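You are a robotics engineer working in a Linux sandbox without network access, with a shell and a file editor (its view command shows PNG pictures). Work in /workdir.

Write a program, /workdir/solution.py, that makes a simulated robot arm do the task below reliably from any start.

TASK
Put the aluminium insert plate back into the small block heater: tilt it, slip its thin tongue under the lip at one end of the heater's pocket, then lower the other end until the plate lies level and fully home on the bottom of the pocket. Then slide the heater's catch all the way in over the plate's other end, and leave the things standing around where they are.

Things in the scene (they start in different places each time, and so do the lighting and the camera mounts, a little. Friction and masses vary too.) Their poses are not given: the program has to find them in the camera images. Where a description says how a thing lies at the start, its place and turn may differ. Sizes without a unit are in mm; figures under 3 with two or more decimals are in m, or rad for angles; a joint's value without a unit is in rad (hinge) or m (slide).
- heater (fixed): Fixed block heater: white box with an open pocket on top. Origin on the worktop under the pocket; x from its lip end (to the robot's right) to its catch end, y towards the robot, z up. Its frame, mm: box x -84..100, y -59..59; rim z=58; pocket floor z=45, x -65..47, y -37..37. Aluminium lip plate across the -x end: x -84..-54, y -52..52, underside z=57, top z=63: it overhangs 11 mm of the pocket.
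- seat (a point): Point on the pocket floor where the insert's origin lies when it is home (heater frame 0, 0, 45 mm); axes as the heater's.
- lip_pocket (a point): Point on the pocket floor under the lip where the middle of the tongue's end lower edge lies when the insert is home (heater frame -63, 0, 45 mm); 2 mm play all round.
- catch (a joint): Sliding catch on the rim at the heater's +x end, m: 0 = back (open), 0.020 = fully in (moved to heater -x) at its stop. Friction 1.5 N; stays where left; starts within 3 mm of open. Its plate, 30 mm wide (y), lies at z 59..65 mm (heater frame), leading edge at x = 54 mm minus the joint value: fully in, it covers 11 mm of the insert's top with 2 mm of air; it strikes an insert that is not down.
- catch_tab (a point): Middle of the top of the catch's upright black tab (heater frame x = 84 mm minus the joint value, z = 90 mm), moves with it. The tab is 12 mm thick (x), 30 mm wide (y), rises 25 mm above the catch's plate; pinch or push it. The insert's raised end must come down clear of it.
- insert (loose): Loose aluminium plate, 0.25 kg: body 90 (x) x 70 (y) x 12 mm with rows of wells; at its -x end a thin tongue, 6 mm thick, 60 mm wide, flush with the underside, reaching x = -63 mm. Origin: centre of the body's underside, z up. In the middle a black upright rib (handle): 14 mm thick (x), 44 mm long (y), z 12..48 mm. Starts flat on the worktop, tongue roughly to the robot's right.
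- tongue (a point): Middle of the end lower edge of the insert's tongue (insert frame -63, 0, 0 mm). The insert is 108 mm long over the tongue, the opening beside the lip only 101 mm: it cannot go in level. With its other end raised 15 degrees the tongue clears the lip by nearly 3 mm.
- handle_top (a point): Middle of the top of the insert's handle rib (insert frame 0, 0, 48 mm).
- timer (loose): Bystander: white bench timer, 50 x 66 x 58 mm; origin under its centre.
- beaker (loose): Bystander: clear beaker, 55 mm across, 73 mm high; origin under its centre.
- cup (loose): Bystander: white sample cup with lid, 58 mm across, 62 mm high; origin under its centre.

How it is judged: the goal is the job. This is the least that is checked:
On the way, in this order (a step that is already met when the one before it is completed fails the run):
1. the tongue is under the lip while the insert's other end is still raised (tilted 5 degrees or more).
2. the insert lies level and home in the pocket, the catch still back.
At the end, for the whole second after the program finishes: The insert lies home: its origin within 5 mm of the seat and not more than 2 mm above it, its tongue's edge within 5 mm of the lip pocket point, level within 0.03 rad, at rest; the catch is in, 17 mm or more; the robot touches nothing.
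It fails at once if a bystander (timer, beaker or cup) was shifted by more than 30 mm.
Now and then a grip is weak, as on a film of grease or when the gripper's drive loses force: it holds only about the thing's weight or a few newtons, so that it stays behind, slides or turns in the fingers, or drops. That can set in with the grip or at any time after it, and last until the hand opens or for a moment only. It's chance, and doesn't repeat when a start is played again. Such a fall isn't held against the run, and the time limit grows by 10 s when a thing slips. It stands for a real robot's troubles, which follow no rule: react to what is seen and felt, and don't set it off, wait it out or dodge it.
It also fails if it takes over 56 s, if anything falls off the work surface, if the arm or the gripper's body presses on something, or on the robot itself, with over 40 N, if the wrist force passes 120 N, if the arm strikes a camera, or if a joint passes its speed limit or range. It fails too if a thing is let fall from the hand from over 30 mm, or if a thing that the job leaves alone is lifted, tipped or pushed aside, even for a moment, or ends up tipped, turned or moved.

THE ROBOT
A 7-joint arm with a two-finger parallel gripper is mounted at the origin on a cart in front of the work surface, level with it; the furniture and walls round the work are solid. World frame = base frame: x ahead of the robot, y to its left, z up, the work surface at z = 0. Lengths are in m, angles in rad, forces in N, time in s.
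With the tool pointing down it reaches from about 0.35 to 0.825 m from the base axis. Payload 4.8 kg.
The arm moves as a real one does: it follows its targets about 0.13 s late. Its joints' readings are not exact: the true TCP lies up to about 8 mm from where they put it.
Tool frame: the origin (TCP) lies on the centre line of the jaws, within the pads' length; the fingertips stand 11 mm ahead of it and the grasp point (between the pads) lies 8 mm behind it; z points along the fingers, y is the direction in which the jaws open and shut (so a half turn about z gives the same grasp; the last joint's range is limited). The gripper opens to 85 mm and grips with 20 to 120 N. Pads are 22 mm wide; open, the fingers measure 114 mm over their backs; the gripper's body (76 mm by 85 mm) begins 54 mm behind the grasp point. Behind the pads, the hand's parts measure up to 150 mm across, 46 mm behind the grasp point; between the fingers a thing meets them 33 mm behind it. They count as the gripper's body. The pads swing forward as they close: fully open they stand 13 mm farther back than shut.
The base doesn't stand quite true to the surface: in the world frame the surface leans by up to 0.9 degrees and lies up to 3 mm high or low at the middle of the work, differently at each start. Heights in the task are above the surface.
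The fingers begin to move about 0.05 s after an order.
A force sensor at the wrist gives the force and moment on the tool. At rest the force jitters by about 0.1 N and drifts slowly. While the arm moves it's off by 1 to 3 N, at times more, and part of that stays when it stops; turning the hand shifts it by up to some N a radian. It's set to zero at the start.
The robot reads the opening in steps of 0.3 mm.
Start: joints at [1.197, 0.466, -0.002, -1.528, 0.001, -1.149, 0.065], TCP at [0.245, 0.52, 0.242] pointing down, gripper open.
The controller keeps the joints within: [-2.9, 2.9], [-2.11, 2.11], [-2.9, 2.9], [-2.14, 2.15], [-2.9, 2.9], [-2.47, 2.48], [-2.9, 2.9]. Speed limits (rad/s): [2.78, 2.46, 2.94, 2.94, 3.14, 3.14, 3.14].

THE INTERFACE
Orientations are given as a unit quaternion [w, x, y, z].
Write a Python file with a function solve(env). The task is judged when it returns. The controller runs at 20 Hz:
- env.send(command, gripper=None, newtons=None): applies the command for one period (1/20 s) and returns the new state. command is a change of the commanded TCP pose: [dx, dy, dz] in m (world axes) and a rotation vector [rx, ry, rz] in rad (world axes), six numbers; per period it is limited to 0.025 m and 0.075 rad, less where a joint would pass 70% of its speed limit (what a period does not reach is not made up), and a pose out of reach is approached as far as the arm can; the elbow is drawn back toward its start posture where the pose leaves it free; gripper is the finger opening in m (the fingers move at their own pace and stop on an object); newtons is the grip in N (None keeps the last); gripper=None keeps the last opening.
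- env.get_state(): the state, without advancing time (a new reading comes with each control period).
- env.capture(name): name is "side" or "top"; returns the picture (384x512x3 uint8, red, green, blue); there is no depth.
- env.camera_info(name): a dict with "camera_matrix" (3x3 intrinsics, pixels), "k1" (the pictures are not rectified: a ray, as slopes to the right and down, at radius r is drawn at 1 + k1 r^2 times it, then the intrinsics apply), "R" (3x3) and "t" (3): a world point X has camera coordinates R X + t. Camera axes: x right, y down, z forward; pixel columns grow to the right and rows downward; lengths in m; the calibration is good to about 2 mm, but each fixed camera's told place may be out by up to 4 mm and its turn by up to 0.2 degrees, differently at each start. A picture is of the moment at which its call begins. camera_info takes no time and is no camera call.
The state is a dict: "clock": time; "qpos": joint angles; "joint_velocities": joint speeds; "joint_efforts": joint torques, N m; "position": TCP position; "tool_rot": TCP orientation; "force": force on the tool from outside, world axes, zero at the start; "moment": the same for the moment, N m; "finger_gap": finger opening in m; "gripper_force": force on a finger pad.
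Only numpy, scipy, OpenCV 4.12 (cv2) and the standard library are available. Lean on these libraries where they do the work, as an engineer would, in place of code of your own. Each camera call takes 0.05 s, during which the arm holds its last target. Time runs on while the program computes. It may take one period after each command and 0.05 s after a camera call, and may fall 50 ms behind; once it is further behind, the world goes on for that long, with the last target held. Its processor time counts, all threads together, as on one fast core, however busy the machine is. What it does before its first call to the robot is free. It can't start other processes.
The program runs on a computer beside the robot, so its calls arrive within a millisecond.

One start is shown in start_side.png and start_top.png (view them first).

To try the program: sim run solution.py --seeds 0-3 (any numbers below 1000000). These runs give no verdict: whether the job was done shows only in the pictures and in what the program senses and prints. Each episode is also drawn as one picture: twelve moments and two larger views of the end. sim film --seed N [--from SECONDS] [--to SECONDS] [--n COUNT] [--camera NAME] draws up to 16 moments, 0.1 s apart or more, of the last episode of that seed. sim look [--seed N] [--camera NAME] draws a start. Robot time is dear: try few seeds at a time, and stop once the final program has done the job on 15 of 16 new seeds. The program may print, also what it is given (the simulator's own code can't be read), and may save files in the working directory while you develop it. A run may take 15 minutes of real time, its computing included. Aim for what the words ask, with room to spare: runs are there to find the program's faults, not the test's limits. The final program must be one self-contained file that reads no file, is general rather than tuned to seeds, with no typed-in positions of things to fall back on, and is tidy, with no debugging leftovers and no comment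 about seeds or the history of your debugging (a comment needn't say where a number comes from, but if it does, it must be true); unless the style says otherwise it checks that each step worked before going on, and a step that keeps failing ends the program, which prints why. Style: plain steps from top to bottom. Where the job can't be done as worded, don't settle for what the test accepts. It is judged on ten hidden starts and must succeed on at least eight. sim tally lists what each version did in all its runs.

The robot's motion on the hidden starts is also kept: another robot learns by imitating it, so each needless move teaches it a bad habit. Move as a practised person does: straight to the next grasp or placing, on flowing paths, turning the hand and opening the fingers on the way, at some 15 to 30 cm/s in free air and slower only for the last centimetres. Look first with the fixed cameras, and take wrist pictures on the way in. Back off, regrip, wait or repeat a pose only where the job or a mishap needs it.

View /workdir/start_side.png

View /workdir/start_top.png

```bash
cd /workdir; ls -la; sim --help; sim run --help; sim look --help; sim film --help; nproc; python3 -c "import cv2,scipy,sys;print(cv2.__version__,scipy.__version__,sys.version)"; python3 -c "import matplotlib"
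```

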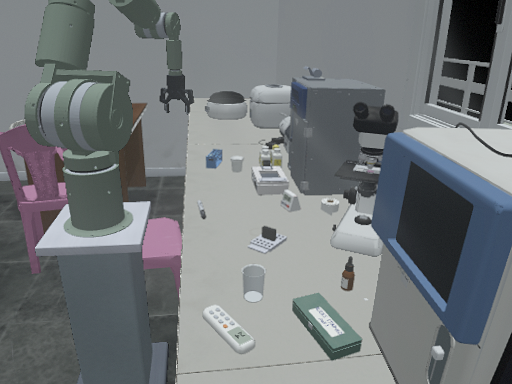

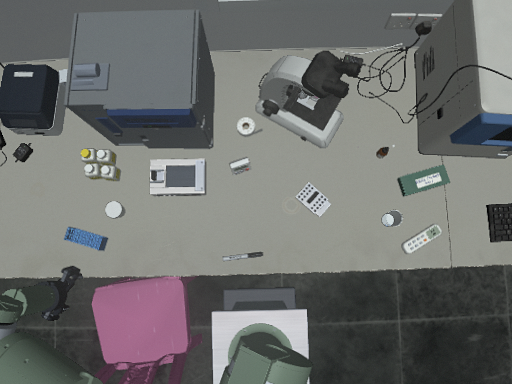

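```text
total 536
drwxr-xr-x  3 agent agent   4096 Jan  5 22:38 .
drwxr-xr-x 23 root  root    4096 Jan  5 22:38 ..
drwxr-xr-x  2 agent agent   4096 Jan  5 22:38 pics
-rw-r--r--  1 agent agent 257636 Jan  1  1970 start_side.png
-rw-r--r--  1 agent agent 276826 Jan  1  1970 start_top.png
usage: sim [-h] {run,look,film,tally} ...

positional arguments:
  {run,look,film,tally}

options:
  -h, --help            show this help message and exit
usage: sim run [-h] [--seeds SEEDS] [--film] program

positional arguments:
  program

options:
  -h, --help     show this help message and exit
  --seeds SEEDS
  --film
usage: sim look [-h] [--seed SEED] [--camera CAMERA]

options:
  -h, --help       show this help message and exit
  --seed SEED
  --camera CAMERA
usage: sim film [-h] [--seed SEED] [--from START] [--to STOP] [--n N]
                [--camera CAMERA]

options:
  -h, --help       show this help message and exit
  --seed SEED
  --from START
  --to STOP
  --n N
  --camera CAMERA
4
4.12.0 1.16.1 3.13.15 (main, Aug  5 2026, 12:25:43) [GCC 15.3.0]
Traceback (most recent call last):
  File "<string>", line 1, in <module>
    import matplotlib
ModuleNotFoundError: No module named 'matplotlib'
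```

```bash
cd /workdir; mkdir -p data; cat > grab.py <<'E'
import numpy as np, pickle, os, time
def solve(env):
    d={n:(env.capture(n),env.camera_info(n)) for n in('top','side')}
    d['top2']=env.capture('top')
    d['state']=env.get_state()
    import hashlib
    h=hashlib.md5(d['top'][0].tobytes()).hexdigest()[:6]
    pickle.dump(d,open(f'/workdir/data/{h}.pkl','wb'))
    print('saved',h)
    print(d['top'][1],d['side'][1],d['state'])
E
time sim run grab.py --seeds 0-1; ls data pics; sim look --seed 2; ls pics
```

```text
seed 0: ran (1.45 s)
  peaks (forces smoothed over 0.04 s; joint_speed as a share of its limit): {'wrist_N': 0.02, 'joint_speed': 0.0}
  printed:
    saved aa748d
    {'camera_matrix': array([[403.94870619,   0.        , 253.9043133 ],
           [  0.        , 403.94870619, 196.70343207],
           [  0.        ,   0.        ,   1.        ]]), 'k1': -0.09052196032496353, 'R': array([[ 0.00405142, -0.99997335, -0.00607356],
           [-0.98962983, -0.00313728, -0.14360696],
           [ 0.14358407,  0.00659238, -0.98961617]]), 't': array([0.02272324, 0.54937427, 1.31931478])} {'camera_matrix': array([[405.87787801,   0.        , 257.96156311],
           [  0.        , 405.87787801, 192.05411405],
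           [  0.        ,   0.        ,   1.        ]]), 'k1': -0.08334716787103111, 'R': array([[ 0.98271143, -0.18380116, -0.02225703],
           [-0.0850755 , -0.34151975, -0.93601625],
           [ 0.16443966,  0.92172739, -0.35125234]]), 't': array([-0.51576271,  0.12589744,  1.25370532])} {'clock': 0.15, 'qpos': array([ 1.19739276e+00,  4.66226187e-01, -1.52707398e-03, -1.52818945e+00,
            8.61360174e-04, -1.14869765e+00,  6.46031584e-02]), 'joint_velocities': array([-0.00068724, -0.00039981,  0.00024966, -0.00069285,  0.00022604,
           -0.00015006,  0.00048787]), 'joint_efforts': array([-1.06725136e-01, -1.00550645e+02, -4.73003327e+00,  2.72949418e+01,
           -1.23277281e+00,  1.14849087e-02,  7.61293230e-03]), 'position': array([0.24455541, 0.51988604, 0.24159109]), 'tool_rot': array([ 4.07937239e-04,  8.44291198e-01,  5.35884122e-01, -6.43170746e-04]), 'force': array([-0.00846601,  0.07532206, -0.0392089 ]), 'moment': array([-0.00286174, -0.0098752 ,  0.00366051]), 'gripper_force': 0.0, 'finger_gap': 0.08533}
seed 1: ran (1.45 s)
  peaks (forces smoothed over 0.04 s; joint_speed as a share of its limit): {'wrist_N': 0.01, 'joint_speed': 0.0}
  printed:
    saved 8f04a0
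    {'camera_matrix': array([[403.94870619,   0.        , 253.9043133 ],
           [  0.        , 403.94870619, 196.70343207],
           [  0.        ,   0.        ,   1.        ]]), 'k1': -0.09052196032496353, 'R': array([[-0.01918014, -0.99979317,  0.00676237],
           [-0.99408133,  0.01834631, -0.10707807],
           [ 0.10693186, -0.00877612, -0.99422762]]), 't': array([0.01481262, 0.51852378, 1.33315785])} {'camera_matrix': array([[405.87787801,   0.        , 257.96156311],
           [  0.        , 405.87787801, 192.05411405],
           [  0.        ,   0.        ,   1.        ]]), 'k1': -0.08334716787103111, 'R': array([[ 0.9855192 , -0.16812717, -0.02202622],
           [-0.08593677, -0.38325909, -0.91963435],
           [ 0.14617377,  0.90821017, -0.3921575 ]]), 't': array([-0.51959118,  0.1038752 ,  1.26572806])} {'clock': 0.15, 'qpos': array([ 1.19740898e+00,  4.66209868e-01, -1.52563040e-03, -1.52819632e+00,
            8.62348737e-04, -1.14870483e+00,  6.46066247e-02]), 'joint_velocities': array([-4.31875055e-04, -4.47720876e-05,  3.69707507e-04,  9.45750178e-04,
           -4.77465926e-04, -1.04550843e-04,  2.95774540e-04]), 'joint_efforts': array([-9.65399035e-01, -9.91610680e+01, -4.86398968e+00,  4.00125427e+01,
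           -1.26795508e+00,  3.98902807e-02, -2.13994790e-03]), 'position': array([0.24454437, 0.51988648, 0.24159778]), 'tool_rot': array([ 4.06643421e-04,  8.44287544e-01,  5.35889882e-01, -6.42720480e-04]), 'force': array([0.07099948, 0.01580343, 0.00750556]), 'moment': array([-0.00320498,  0.00232402, -0.00413082]), 'gripper_force': 0.0, 'finger_gap': 0.08533}
2 run
data:
8f04a0.pkl
aa748d.pkl

pics:
picture: /workdir/pics/look_1.png
look_1.png

real	0m6.349s
user	0m0.023s
sys	0m0.017s
```

```bash
cd /workdir; sed -i '/print(d\[/d' grab.py; mv data/aa748d.pkl data/s0.pkl; mv data/8f04a0.pkl data/s1.pkl; sim run grab.py --seeds 2-11 > log; python3 - <<'E'
import re,os,pickle,cv2,numpy as np
t=open('log').read()
for s,h in re.findall(r'seed (\d+):.*?saved (\w+)',t,re.S): os.rename(f'data/{h}.pkl',f'data/s{s}.pkl')
for n,(a,b,c,e) in dict(top=(90,290,60,460),side=(120,320,140,400)).items():
  ims=[cv2.resize(pickle.load(open(f'data/s{i}.pkl','rb'))[n][0][a:b,c:e,::-1],None,fx=1.6,fy=1.6,interpolation=cv2.INTER_CUBIC) for i in range(12)]
  cv2.imwrite(f'pics/all_{n}.png',np.vstack([np.hstack(ims[i*3:i*3+3]) for i in range(4)]))
E
```

View /workdir/pics/all_top.png

View /workdir/pics/all_side.png

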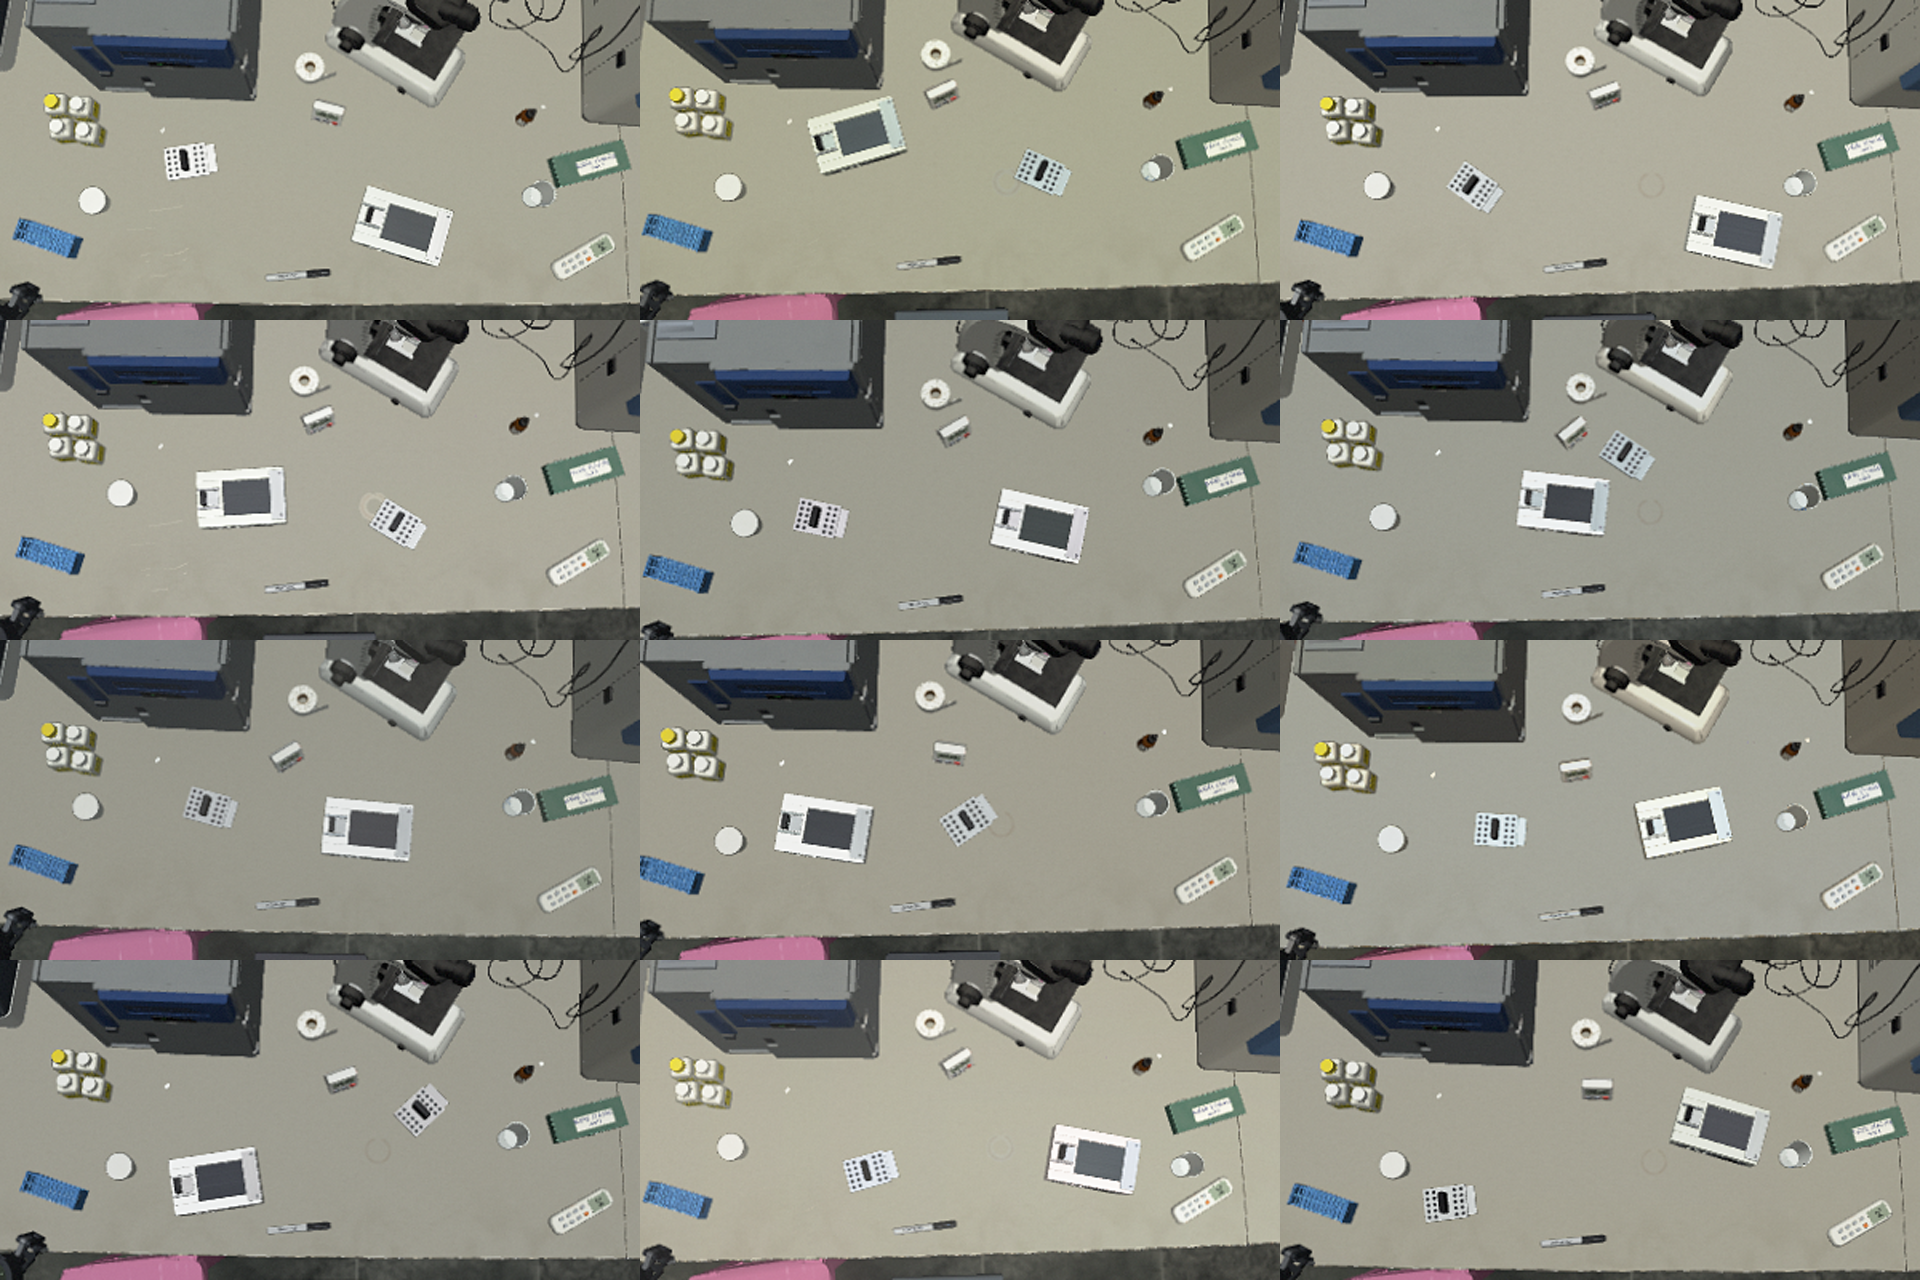

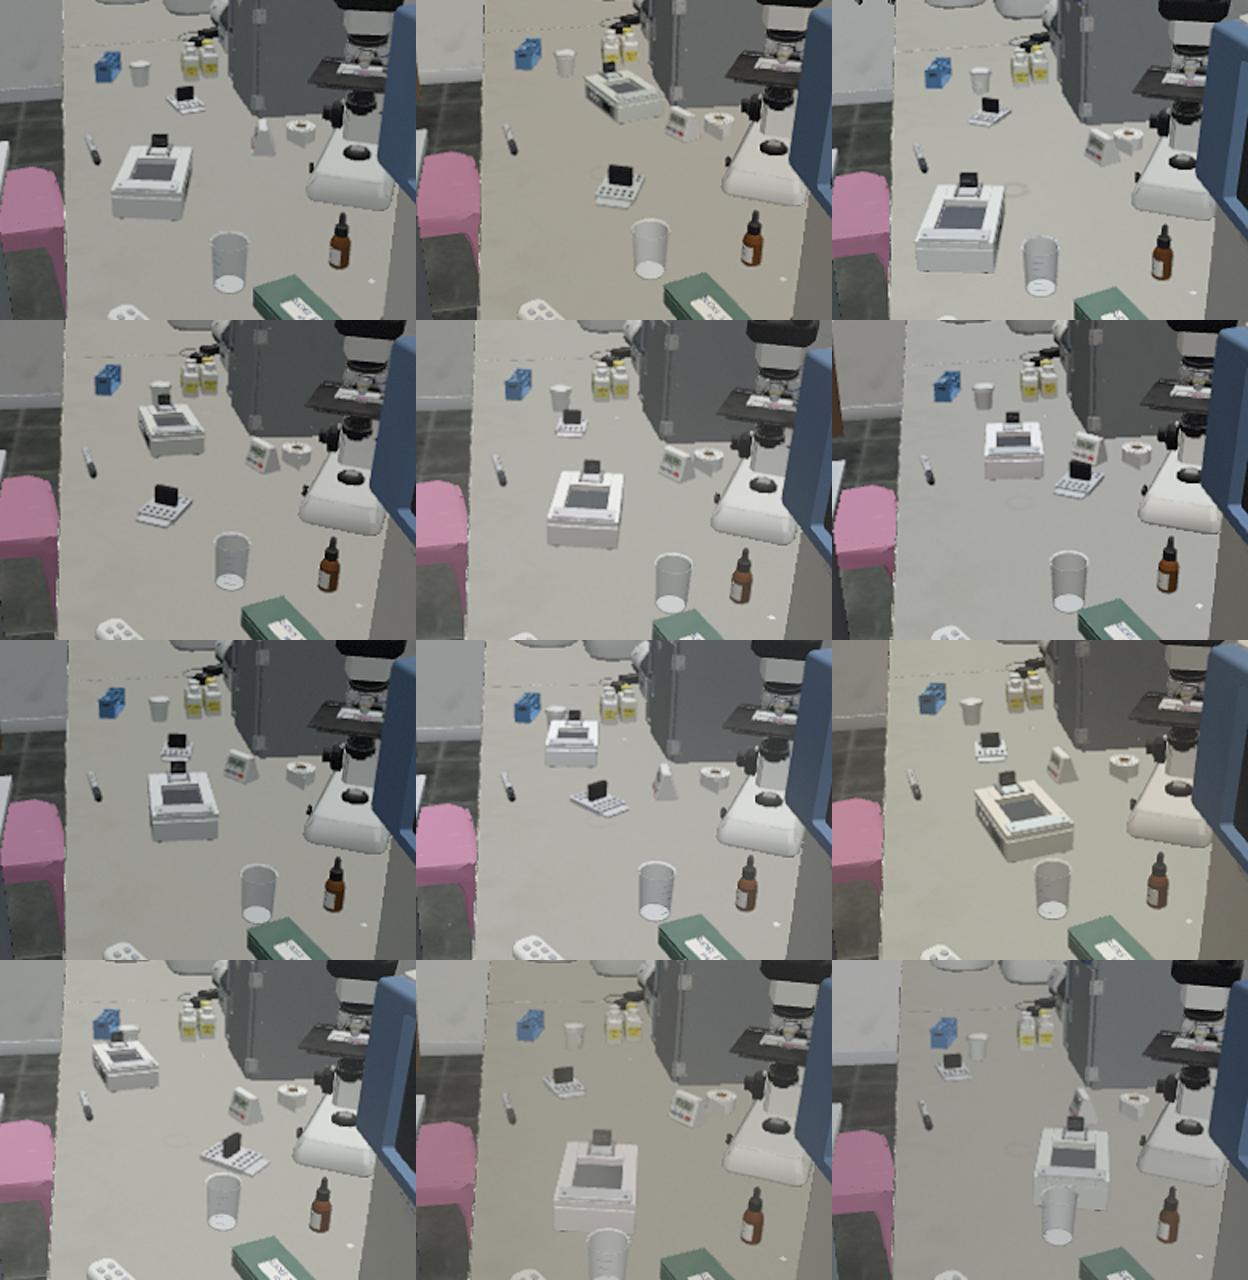

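```bash
cd /workdir; cat > u.py <<'E'
import pickle,cv2,numpy as np
def load(i): return pickle.load(open(f'/workdir/data/s{i}.pkl','rb'))
def proj(c,X):
    p=X@c['R'].T+c['t']; s=p[...,:2]/p[...,2:]
    s=s*(1+c['k1']*(s**2).sum(-1,keepdims=True)); K=c['camera_matrix']
    return s*K[0,0]+K[:2,2]
E
python3 - <<'E'
from u import *
def crop(im,x,y,r,f): return cv2.resize(im[y-r:y+r,x-r:x+r,::-1],None,fx=f,fy=f,interpolation=cv2.INTER_NEAREST)
H={0:(402,226),3:(241,497-320),4:(400,525-320),8:(402,822-640)}
I={0:(188,160),3:(397,522-320),4:(178,518-320),8:(218,829-640)}
rows=[[],[]]
for s in H:
    d=load(s); im=d['top'][0]
    rows[0].append(crop(im,int(H[s][0]/1.6+60),int(H[s][1]/1.6+90),40,6))
    rows[1].append(crop(im,int(I[s][0]/1.6+60),int(I[s][1]/1.6+90),24,10))
    for n in('top','side'):
        c=d[n][1];print(n,-c['R'].T@c['t'])
    print((d['top2'].astype(float)-im).std())
cv2.imwrite('pics/z.png',np.vstack([np.hstack(r) for r in rows]))
E
```

View /workdir/pics/z.png

```text
top [0.35415252 0.01574874 1.38464721]
side [ 0.31139782 -1.20737586  0.54672964]
1.5713455968093533
top [0.33522218 0.0027054  1.39572662]
side [ 0.30254711 -1.20963113  0.55717605]
1.5996844829490633
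top [0.36966128 0.01899846 1.38078455]
side [ 0.32398506 -1.19405613  0.5861926 ]
1.632936231377795
top [0.33785671 0.02470251 1.39707233]
side [ 0.34246335 -1.19191467  0.57115801]
1.6112301064755814
```

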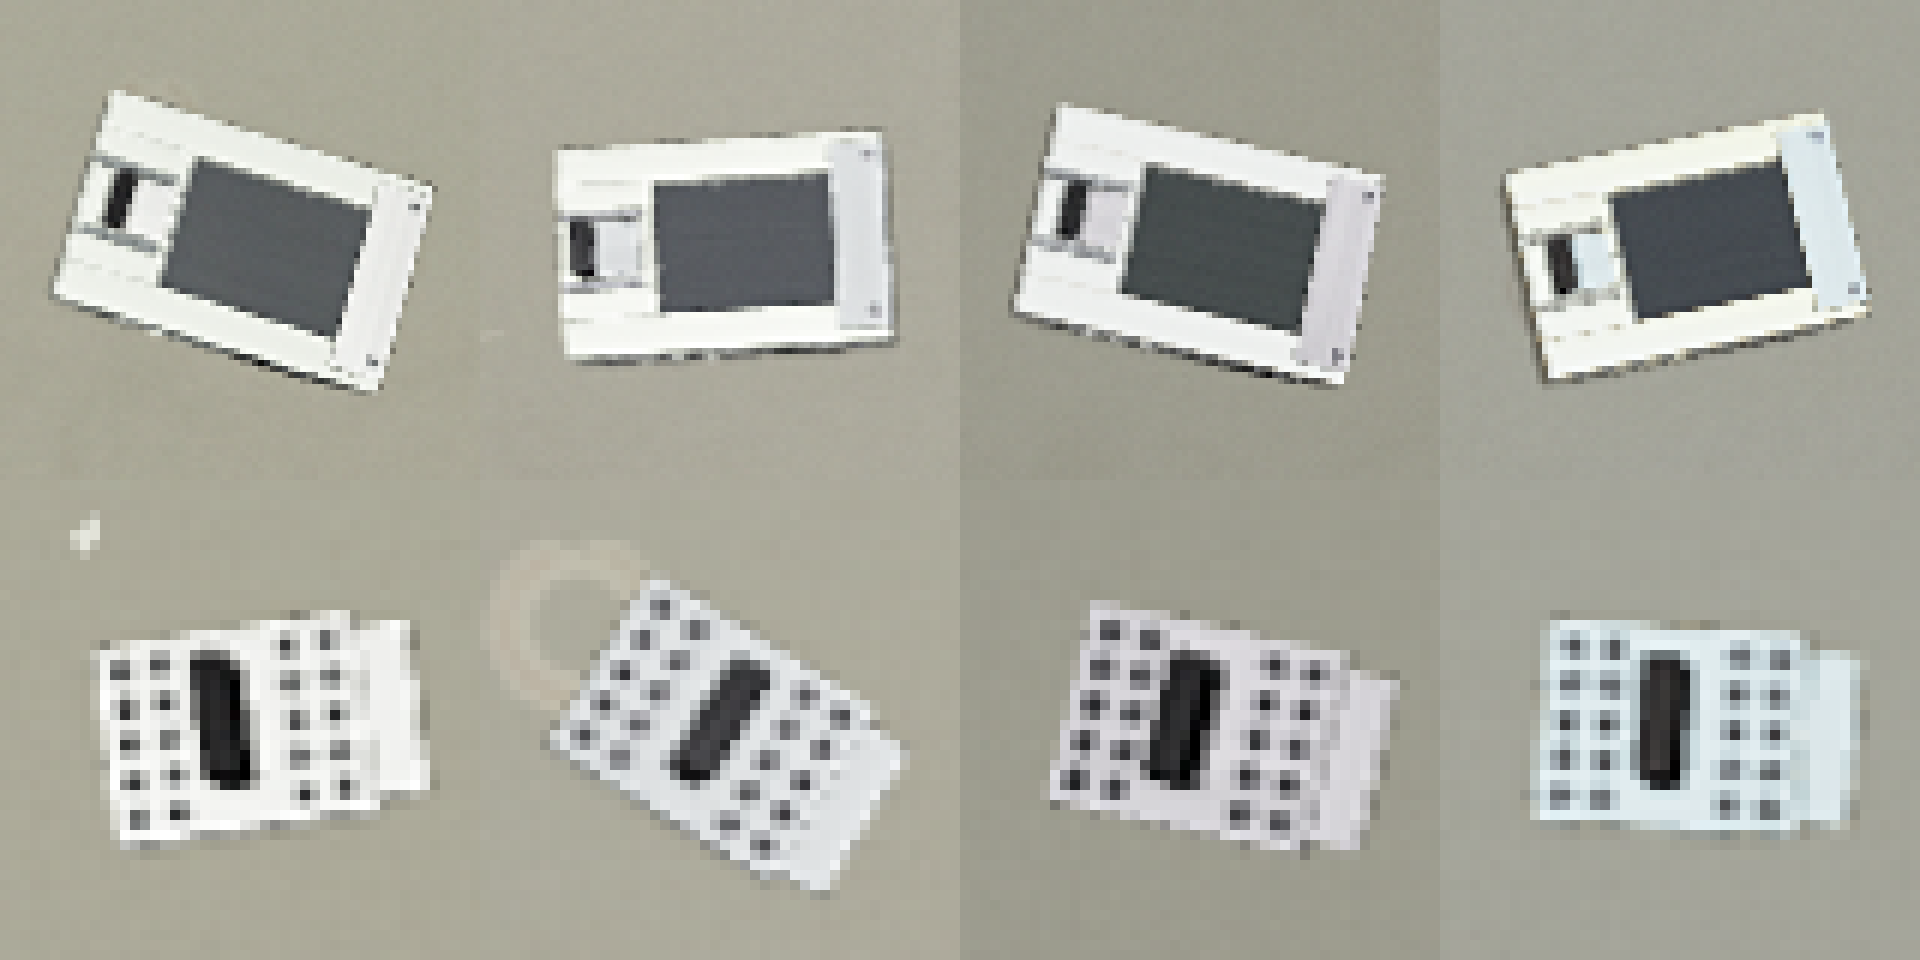

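```bash
cd /workdir; cat > vis.py <<'E'
import cv2
import numpy as np
from scipy.interpolate import CubicSpline
from scipy.spatial.transform import Rotation

cv2.setNumThreads(1)
MM = 0.001


# ---------------------------------------------------------------- poses

def pose(xyz=(0, 0, 0), rotvec=(0, 0, 0)):
    """4x4 pose from a position in m and a rotation vector."""
    T = np.eye(4)
    T[:3, :3] = Rotation.from_rotvec(rotvec).as_matrix()
    T[:3, 3] = xyz
    return T


def apply(T, points):
    return np.asarray(points) @ T[:3, :3].T + T[:3, 3]


# ---------------------------------------------------------------- shapes
# A shape is a list of flat faces (shade, corners in mm, normal), in drawing
# order. Faces of one shade have one colour, which is taken from the picture.

def plate(shade, x0, x1, y0, y1, z):
    return [(shade, [(x0, y0, z), (x1, y0, z), (x1, y1, z), (x0, y1, z)], (0, 0, 1))]


def walls(name, x0, x1, y0, y1, z0, z1, out=1):
    faces = []
    for x, n in ((x0, -out), (x1, out)):
        faces.append((f"{name} x{n}", [(x, y0, z0), (x, y1, z0), (x, y1, z1), (x, y0, z1)], (n, 0, 0)))
    for y, n in ((y0, -out), (y1, out)):
        faces.append((f"{name} y{n}", [(x0, y, z0), (x1, y, z0), (x1, y, z1), (x0, y, z1)], (0, n, 0)))
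    return faces


def box(name, x0, x1, y0, y1, z0, z1):
    return walls(name, x0, x1, y0, y1, z0, z1) + plate(name, x0, x1, y0, y1, z1)


def disc(shade, x, y, z, radius):
    turns = np.arange(10) * np.pi / 5
    return (shade, [(x + radius * np.cos(a), y + radius * np.sin(a), z) for a in turns], (0, 0, 1))


class Shape:
    def __init__(self, faces):
        self.shades = ["background"] + list(dict.fromkeys(f[0] for f in faces))
        self.labels = [self.shades.index(f[0]) for f in faces]
        self.points = np.concatenate([f[1] for f in faces]) * MM
        self.starts = np.cumsum([0] + [len(f[1]) for f in faces])
        self.normals = np.array([f[2] for f in faces], float)


def mk_insert(xs=(-35,-21,21,35), p=13, r=4):
  WELLS = [(x, y*p) for x in xs for y in range(-2,3)]
  return Shape(box("metal", -63, -45, -30, 30, 0, 6) + walls("metal", -45, 45, -35, 35, 0, 12)
               + plate("metal", -63, -45, -30, 30, 6) + plate("metal", -45, 45, -35, 35, 12)
               + [disc("well", x, y, 12, r) for x, y in WELLS] + box("rib", -7, 7, -22, 22, 12, 48))
INSERT=mk_insert()
HEATER = Shape(plate("floor", -65, 47, -37, 37, 45) + walls("pocket", -65, 47, -37, 37, 45, 58, out=-1)
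               + walls("case", -84, 100, -59, 59, 4, 58)
               + plate("rim", -84, 100, -59, -37, 58) + plate("rim", -84, 100, 37, 59, 58)
               + plate("rim", 47, 100, -37, 37, 58) + box("metal", -84, -54, -52, 52, 58, 63)
               + box("metal", 53, 89, -15, 15, 59, 65) + box("tab", 77, 89, -15, 15, 65, 90))


# ---------------------------------------------------------------- vision

def project(camera, points):
    rays = points @ camera["R"].T + camera["t"]
    slopes = rays[..., :2] / rays[..., 2:]
    slopes = slopes * (1 + camera["k1"] * (slopes ** 2).sum(-1, keepdims=True))
    K = camera["camera_matrix"]
    return slopes * np.diag(K)[:2] + K[:2, 2]


class View:
    """The window of a picture around a shape, to be compared with a drawing of it."""
    FINE = 5

    def __init__(self, camera, picture, shape, T, background=None):
        self.camera, self.shape = camera, shape
        self.eye = -camera["R"].T @ camera["t"]
        pixels = project(camera, apply(T, shape.points))
        limit = np.array(picture.shape[1::-1])
        self.corner = np.clip(pixels.min(0).astype(int) - 6, 0, limit - 8)
        far = np.clip(pixels.max(0).astype(int) + 8, self.corner + 8, limit)
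        window = np.s_[self.corner[1]:far[1], self.corner[0]:far[0]]
        self.seen = picture[window].astype(np.float32)
        self.background = None if background is None else background[window].astype(np.float32)

    def labels(self, T):
        shape = self.shape
        points = apply(T, shape.points)
        pixels = (project(self.camera, points) - self.corner + 0.5) * self.FINE - 0.5
        pixels = np.round(pixels * 16).astype(np.int32)
        facing = ((shape.normals @ T[:3, :3].T) * (self.eye - points[shape.starts[:-1]])).sum(1) > 0
        canvas = np.zeros(np.array(self.seen.shape[:2]) * self.FINE, np.uint8)
        for i in np.flatnonzero(facing):
            cv2.fillConvexPoly(canvas, pixels[shape.starts[i]:shape.starts[i + 1]], shape.labels[i], shift=4)
        return canvas

    def shrink(self, fine):
        small = cv2.resize(fine, self.seen.shape[1::-1], interpolation=cv2.INTER_AREA)
        return small.astype(np.float32)
E
cat > t1.py <<'E'
from vis import *
from u import load
import time
def rect(cam,im,T,z,xs,ys):
    X,Y=np.meshgrid(xs,ys); P=np.stack([X,Y,0*X+z],-1)*MM
    uv=project(cam,apply(T,P)).astype(np.float32)
    return cv2.remap(im,uv[...,0],uv[...,1],cv2.INTER_CUBIC)
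def coarse(cam,im,shape,z,tones,yaws):
    G=2.5
    xs=np.arange(280,880,G); ys=np.arange(-500,500,G)
    m=rect(cam,cv2.cvtColor(im,cv2.COLOR_RGB2GRAY),np.eye(4),z,xs,ys)
    best=(-1,)
    n=int(np.linalg.norm(shape.points[:,:2],axis=1).max()/MM/G)+1
    for a in yaws:
        t=np.full((2*n+1,)*2,165,np.uint8)
        p=np.round((apply(pose(rotvec=(0,0,a)),shape.points)[:,:2]/MM/G+n)*16).astype(np.int32)
        for i,l in enumerate(shape.labels):
            if shape.shades[l] in tones: cv2.fillConvexPoly(t,p[shape.starts[i]:shape.starts[i+1]],tones[shape.shades[l]],shift=4)
        r=cv2.matchTemplate(m,t,cv2.TM_CCOEFF_NORMED); _,v,_,l=cv2.minMaxLoc(r)
        if v>best[0]: best=(v,xs[l[0]+n],ys[l[1]+n],a)
    return best
def cost(v,T,sig=.7):
    L=v.labels(T); n=len(v.shape.shades)
    C=np.stack([v.shrink((L==k).astype(np.float32)) for k in range(n)],-1)
    C=cv2.GaussianBlur(C,(0,0),np.hypot(sig,.4)).reshape(-1,n); S=cv2.GaussianBlur(v.seen,(0,0),sig).reshape(-1,3)
    c=np.linalg.lstsq(C,S,rcond=None)[0]
    return np.sqrt(((C@c-S)**2).mean(1)+25).mean()
from scipy.optimize import minimize
A=[];B=[];out={}
for s in range(12):
    d=load(s); im,cam=d['top']; o=[]
    for shape,z,tones in((HEATER,55,dict(floor=70,rim=240,metal=220,tab=50)),(INSERT,12,dict(metal=215,well=110,rib=60))):
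        b=coarse(cam,im,shape,z,tones,np.radians(np.arange(30,151,5)))
        f=lambda p:pose((p[0]*MM,p[1]*MM,0),(0,0,np.radians(p[2])))
        p0=np.array([b[1],b[2],np.degrees(b[3])]); v=View(cam,im,shape,f(p0))
        r=minimize(lambda p:cost(v,f(p)),p0,method='Nelder-Mead',options=dict(initial_simplex=np.vstack([p0,p0+3*np.eye(3)]),xatol=.02))
        print(s,round(b[0],2),p0,r.x.round(1),round(r.fun,1)); o.append(f(r.x))
    out[s]=o
    A.append(rect(cam,im,o[0],58,np.arange(-100,120,.25),np.arange(-75,75,.25)))
    B.append(rect(cam,im,o[1],12,np.arange(-70,50,.125),np.arange(-37.5,37.5,.125)))
import pickle;pickle.dump(out,open('data/poses','wb'))
cv2.imwrite('pics/z.png',np.hstack([np.mean(A,0),np.mean(B,0)])[...,::-1])
g=np.mean(B,0).mean(-1); n,l,st,c=cv2.connectedComponentsWithStats((g<165).astype(np.uint8))
print(np.c_[c/8-[70,37.5],np.sqrt(st[:,4]/np.pi)/8].round(1))
E
python3 t1.py
```

View /workdir/pics/z.png

```text
0 0.87 [ 432.5 -175.    75. ] [ 431.5 -171.6   73.1] 7.1
0 0.68 [575.  297.5 100. ] [574.5 294.   99.1] 8.1
1 0.72 [600. 195. 105.] [598.7 192.6 105.3] 12.2
1 0.74 [ 517.5 -187.5   65. ] [ 516.7 -184.9   64.9] 6.4
2 0.73 [ 397.5 -295.    80. ] [ 390.9 -291.1   75.6] 7.7
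2 0.66 [512.5 272.5  55. ] [512.7 272.1  53.3] 6.9
3 0.88 [517.5 155.   90. ] [516.8 151.6  92.9] 7.5
3 0.76 [ 462.5 -167.5   55. ] [ 462.5 -166.8   57.9] 6.6
4 0.9 [ 475. -185.   75.] [ 475.3 -184.2   75.5] 6.8
4 0.7 [512.5 292.5  75. ] [512.2 291.6  76.3] 7.2
5 0.9 [515.  60.  80.] [514.2  59.3  82.4] 7.4
5 0.69 [630. -65.  55.] [628.  -66.3  54.9] 8.7
6 0.91 [ 490.  -122.5   85. ] [ 489.4 -122.6   85.8] 6.9
6 0.72 [535. 235.  75.] [534.8 232.8  75.3] 6.1
7 0.9 [490. 245.  80.] [488.  241.7  80.7] 6.8
7 0.77 [505. -45. 125.] [504.4 -44.2 123.4] 6.1
8 0.91 [ 515.  -202.5  100. ] [ 514.4 -200.4   99.8] 6.7
8 0.75 [512.5 207.5  85. ] [511.6 205.8  85.4] 7.5
9 0.88 [430. 220. 100.] [430.4 218.6  99.3] 7.0
9 0.67 [ 590. -210.  135.] [ 589.9 -210.   133.6] 6.3
10 0.84 [ 462.5 -320.    80. ] [ 461.8 -318.4   78. ] 7.0
10 0.77 [455. 175. 105.] [455.3 174.5 104.7] 6.7
11 0.83 [ 562.5 -265.    75. ] [ 561.6 -262.7   73.9] 7.1
11 0.66 [400.  322.5 100. ] [400.2 319.8  98. ] 7.9
[[-11.1  -0.3  42. ]
 [-24.8   2.9  20.4]
 [ 22.4 -26.3   4.2]
 [ 36.4 -26.3   4.2]
 [-35.7 -26.2   4.2]
 [-21.7 -26.1   4.2]
 [  2.5  -2.3  18.2]
 [-21.6 -13.3   4.2]
 [ 22.4 -13.3   4.2]
 [ 36.4 -13.3   4.2]
 [-35.6 -13.2   4.1]
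 [-35.7  -0.2   4.2]
 [-21.7  -0.2   4.3]
 [ 36.4  -0.3   4.2]
 [ 22.5  -0.2   4.2]
 [ 36.4  12.7   4.3]
 [ 22.5  12.7   4.2]
 [-35.6  12.8   4.2]
 [-21.4  12.8   4.3]
 [-21.6  25.8   4.3]
 [ 22.4  25.8   4.2]
 [-35.6  25.7   4.2]
 [ 36.4  25.8   4.2]]
[ WARN:0@7.227] global loadsave.cpp:1063 imwrite_ Unsupported depth image for selected encoder is fallbacked to CV_8U.
```

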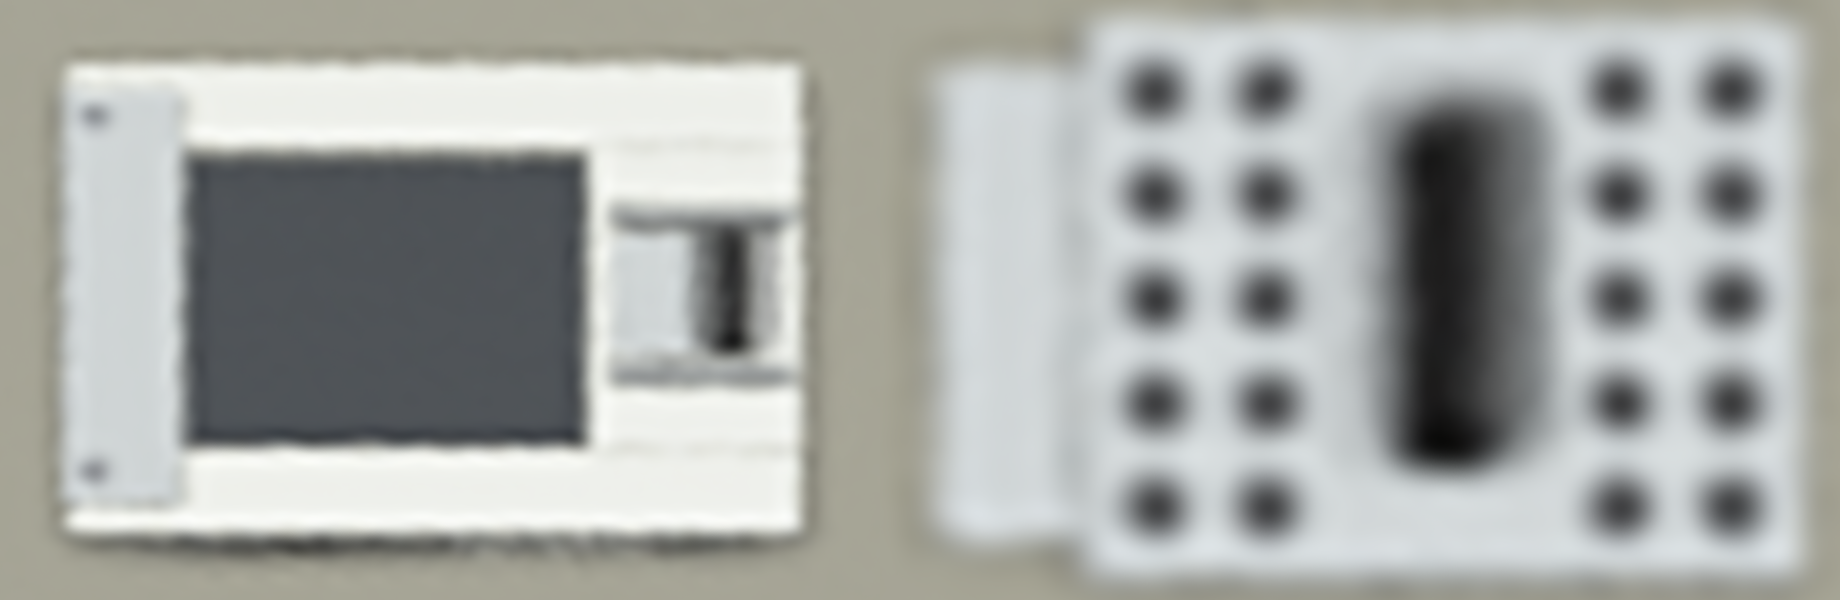

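```bash
cd /workdir; python3 - <<'E'
t=open('vis.py').read()
t=t.replace("from scipy.interpolate import CubicSpline\n","")
a=t.index("def mk_insert"); 
t=t[:a]+'''WELLS = [disc("well", x, y, 12, 3.7) for x in (-36, -22, 22, 36) for y in (-26, -13, 0, 13, 26)]
INSERT_FACES = (walls("metal", -63, -45, -30, 30, 0, 6) + walls("metal", -45, 45, -35, 35, 0, 12)
                + plate("metal", -63, -45, -30, 30, 6) + plate("metal", -45, 45, -35, 35, 12)
                + WELLS + box("rib", -7, 7, -22, 22, 12, 48))
INSERT = Shape(INSERT_FACES)
HEATER = Shape(plate("floor", -65, 47, -37, 37, 45) + walls("pocket", -65, 47, -37, 37, 45, 58, out=-1)
               + walls("case", -84, 100, -59, 59, 4, 58) + plate("rim", -84, 100, -59, -37, 58)
               + plate("rim", -84, 100, 37, 59, 58) + plate("rim", 47, 100, -37, 37, 58)
               + box("metal", -84, -54, -52, 52, 58, 63)
               + box("rail", 53, 99, -21, -17, 58, 66) + box("rail", 53, 99, 17, 21, 58, 66)
               + box("metal", 53, 89, -15, 15, 59, 65) + box("tab", 77, 89, -15, 15, 65, 90))


# ---------------------------------------------------------------- vision

def project(camera, points):
    rays = points @ camera["R"].T + camera["t"]
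    slopes = rays[..., :2] / rays[..., 2:]
    slopes = slopes * (1 + camera["k1"] * (slopes ** 2).sum(-1, keepdims=True))
    K = camera["camera_matrix"]
    return slopes * np.diag(K)[:2] + K[:2, 2]


def soften(image, sigma=0.7):
    return cv2.GaussianBlur(image.astype(np.float32), (5, 5), sigma)


class View:
    """The window of a picture around a shape, to be compared with a drawing of that shape."""
    FINE = 5

    def __init__(self, camera, picture, shape, T, background=None, hidden=()):
        self.camera, self.shape = camera, shape
        self.eye = -camera["R"].T @ camera["t"]
        pixels = project(camera, apply(T, shape.points))
        limit = np.array(picture.shape[1::-1])
        self.corner = np.clip(pixels.min(0).astype(int) - 6, 0, limit - 8)
        far = np.clip(pixels.max(0).astype(int) + 8, self.corner + 8, limit)
        window = np.s_[self.corner[1]:far[1], self.corner[0]:far[0]]
        self.seen = soften(picture[window])
        self.background = None if background is None else soften(background[window])
        self.visible = np.ones(self.seen.shape[:2], np.uint8)
        for points in hidden:
            outline = cv2.convexHull(np.round(project(camera, points) - self.corner).astype(np.int32))
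            cv2.fillConvexPoly(self.visible, outline, 0)

    def labels(self, T):
        """The shape at pose T, drawn FINE times finer than the picture, as shade numbers."""
        shape = self.shape
        points = apply(T, shape.points)
        pixels = (project(self.camera, points) - self.corner + 0.5) * self.FINE - 0.5
        pixels = np.round(pixels * 16).astype(np.int32)
        facing = ((shape.normals @ T[:3, :3].T) * (self.eye - points[shape.starts[:-1]])).sum(1) > 0
        canvas = np.zeros(np.array(self.seen.shape[:2]) * self.FINE, np.uint8)
        for i in np.flatnonzero(facing):
            cv2.fillConvexPoly(canvas, pixels[shape.starts[i]:shape.starts[i + 1]], shape.labels[i], shift=4)
        return canvas

    def shrink(self, fine):
        return soften(cv2.resize(fine, self.seen.shape[1::-1], interpolation=cv2.INTER_AREA), 0.75)

    def learn_colours(self, T):
        """Choose the pixels to compare, and the colour of each shade that suits them best."""
        labels = self.labels(T)
        cover = np.stack([self.shrink(cv2.compare(labels, k, cv2.CMP_EQ))
                          for k in range(len(self.shape.shades))], -1) / 255
        near = cv2.dilate((cover[..., 0] < 0.5).astype(np.uint8), np.ones((5, 5), np.uint8))
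        self.used = (near & self.visible) > 0
        cover, seen = cover[self.used], self.seen[self.used]
        if self.background is not None:
            seen = seen - cover[:, :1] * self.background[self.used]
            cover[:, 0] = 0
        colours = 128 + np.linalg.solve(cover.T @ cover + 0.01 * np.eye(cover.shape[1]),
                                        cover.T @ (seen - 128 * cover.sum(1, keepdims=True)))
        self.palette = np.full((len(colours), 4), 255, np.uint8)
        self.palette[:, :3] = np.clip(colours, 0, 255)
        if self.background is not None:
            self.palette[0] = 0

    def mismatch(self, T):
        """Drawing minus picture, per compared pixel and colour."""
        drawn = self.shrink(self.palette.take(self.labels(T), axis=0))[self.used]
        error = drawn[:, :3] - self.seen[self.used]
        if self.background is not None:
            error += (1 - drawn[:, 3:] / 255) * self.background[self.used]
        return error


def fit(views, T, spread_mm, spread_deg, rounds=12):
    """Refine pose T until the drawings match the pictures (robust Gauss-Newton).

    The spreads say how far off T may be along and about its own axes; 0 holds that one fixed.
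    """
    spread = np.r_[np.multiply(spread_mm, MM), np.radians(spread_deg)]
    free = np.flatnonzero(spread)
    probes = np.diag([1.5 * MM] * 3 + [0.025] * 3)[free]
    stiffness = np.diag((probes.sum(1) / spread[free]) ** 2)

    def moved(p):
        change = p @ probes
        return T @ pose(change[:3], change[3:])

    def mismatch(p):
        trial = moved(p)
        return np.concatenate([view.mismatch(trial) for view in views])

    p = np.zeros(len(free))
    for _ in range(rounds):
        for view in views:
            view.learn_colours(moved(p))
        error = mismatch(p)
        weight = np.repeat(1 / (1 + (error ** 2).mean(1) / 20 ** 2), 3) / 40 ** 2
        J = np.stack([(mismatch(p + d) - mismatch(p - d)).ravel() / 2 for d in np.eye(len(free))])
        step = -np.linalg.solve((J * weight) @ J.T + stiffness, (J * weight) @ error.ravel() + stiffness @ p)
        p += step
        if np.abs(step).max() < 0.03:
            break
    return moved(p)


def search(camera, picture, shape, height, tones, yaws):
    """Rough pose of a shape on the worktop, by matching its plan against the picture laid flat."""
    cell = 3 * MM
    xs, ys = np.arange(0.25, 0.88, cell), np.arange(-0.55, 0.55, cell)
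    grid = np.stack(np.broadcast_arrays(xs, ys[:, None], height), -1)
    flat = cv2.remap(cv2.cvtColor(picture, cv2.COLOR_RGB2GRAY), project(camera, grid).astype(np.float32),
                     None, cv2.INTER_LINEAR)
    matches = []
    for yaw in yaws:
        corners = apply(pose(rotvec=(0, 0, yaw)), shape.points)[:, :2] / cell
        origin = 2 - np.floor(corners.min(0)).astype(int)
        plan = np.full((np.ceil(corners.max(0)).astype(int) + origin + 3)[::-1] * 3, 165, np.uint8)
        corners = np.round(((corners + origin) * 3 + 1) * 16).astype(np.int32)
        for i, label in enumerate(shape.labels):
            if shape.shades[label] in tones:
                cv2.fillConvexPoly(plan, corners[shape.starts[i]:shape.starts[i + 1]],
                                   tones[shape.shades[label]], shift=4)
        plan = cv2.resize(plan, None, fx=1 / 3, fy=1 / 3, interpolation=cv2.INTER_AREA)
        _, score, _, at = cv2.minMaxLoc(cv2.matchTemplate(flat, plan, cv2.TM_CCOEFF_NORMED))
        matches.append((score, xs[at[0] + origin[0]], ys[at[1] + origin[1]], yaw))
    score, x, y, yaw = max(matches)
    return pose((x, y, 0), (0, 0, yaw)), score
'''
open('vis.py','w').write(t)
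E
cat > t2.py <<'E'
from vis import *
from u import load
import time
np.set_printoptions(precision=1,suppress=True,linewidth=200)
def sh(T): return np.r_[T[:3,3]*1000,np.degrees(np.arctan2(T[1,0],T[0,0]))]
def pic(v,T):
    v.learn_colours(T); d=v.seen.copy(); d[v.used]+=v.mismatch(T)
    return cv2.resize(np.clip(np.hstack([v.seen,d]),0,255).astype(np.uint8),(480,200),interpolation=cv2.INTER_CUBIC)[...,::-1]
if __name__=='__main__':
  rows=[]
  for s in range(12):
    d=load(s); im,cam=d['top']; sim,sc=d['side']
    t0=time.process_time()
    H,a=search(cam,im,HEATER,.055,dict(floor=70,rim=240,metal=220,tab=50),np.radians(np.arange(50,131,8)))
    I,b=search(cam,im,INSERT,.012,dict(metal=215,well=70,rib=90),np.radians(np.arange(18,163,6)))
    t1=time.process_time()
    v=View(cam,im,HEATER,H); H=fit([v],H,(10,10,0),(0,0,10))
    w=View(sc,sim,HEATER,H); Hs=fit([w],H,(5,5,5),(0,0,0),30)
    sc2=dict(sc,t=sc['t']+sc['R']@(Hs-H)[:3,3])
    vi=View(cam,im,INSERT,I); I=fit([vi],I,(10,10,0),(0,0,10))
    wi=View(sc2,sim,INSERT,I); Is=fit([wi],I,(5,5,5),(0,0,0),30)
    print(s,'%.2f %.2f'%(a,b),sh(H),sc['R']@(Hs-H)[:3,3]*1000,sh(I),sc['R']@(Is-I)[:3,3]*1000,'%.2f %.2f'%(t1-t0,time.process_time()-t1))
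    rows.append(np.hstack([pic(v,H),pic(w,Hs),pic(vi,I),pic(wi,Is)]))
  cv2.imwrite('pics/z.png',np.vstack(rows[:3]+rows[8:]))
E
OMP_NUM_THREADS=1 python3 t2.py
```

View /workdir/pics/z.png

```text
0 0.92 0.68 [ 431.6 -172.     0.    73.1] [-2.2  0.2  1.4] [574.3 294.9   0.   98.9] [-5.1 -6.3  1.2] 0.05 0.19
1 0.87 0.76 [598.8 192.8   0.  105.3] [6.5 4.1 1.5] [ 516.7 -185.2    0.    64.6] [  1.2  -3.3 -13.7] 0.05 0.41
2 0.92 0.69 [ 390.9 -291.3    0.    75.8] [-2.2  3.9  4.1] [513.  272.7   0.   53.5] [ -0.6 -11.1   3. ] 0.05 0.27
3 0.90 0.75 [516.7 152.1   0.   92.8] [1.5 4.6 2.4] [ 462.8 -167.     0.    57.3] [ 0.4  0.1 -1.7] 0.05 0.25
4 0.94 0.71 [ 475.4 -184.3    0.    75.5] [ 4.6  0.7 -0.4] [512.4 292.3   0.   76.4] [-2.2 -1.7 -0.5] 0.06 0.32
5 0.95 0.71 [514.4  59.5   0.   82.4] [-1.6 -1.   0.4] [628.  -66.    0.   54.8] [ 3.3 -1.1 -1.6] 0.05 0.26
6 0.91 0.68 [ 489.4 -123.     0.    85.8] [ 2.6 -5.3  4.7] [535.  233.2   0.   75.2] [ 2.6 -2.7  0.6] 0.06 0.26
7 0.92 0.74 [488.  241.9   0.   80.7] [-0.7 -4.4  0.3] [504.8 -44.3   0.  123.2] [-2.7  2.5  2.4] 0.05 0.28
8 0.93 0.72 [ 514.7 -200.5    0.    99.9] [1.3 0.3 8.9] [511.9 206.5   0.   85. ] [-0.1 -1.5 -1.1] 0.06 0.42
9 0.92 0.63 [430.4 218.8   0.   99.4] [-9.3  1.1  1.9] [ 590.  -210.1    0.   133.7] [1.8 0.9 8.1] 0.06 0.37
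10 0.87 0.77 [ 461.9 -318.3    0.    77.8] [-0.5 -2.   1. ] [455.5 175.3   0.  104.5] [-3.9 -6.   0.4] 0.06 0.30
11 0.89 0.68 [ 561.8 -262.8    0.    74. ] [ 6.3 -1.8  4.2] [400.  320.3   0.   98.3] [-4.1 -0.2  3. ] 0.05 0.26
```

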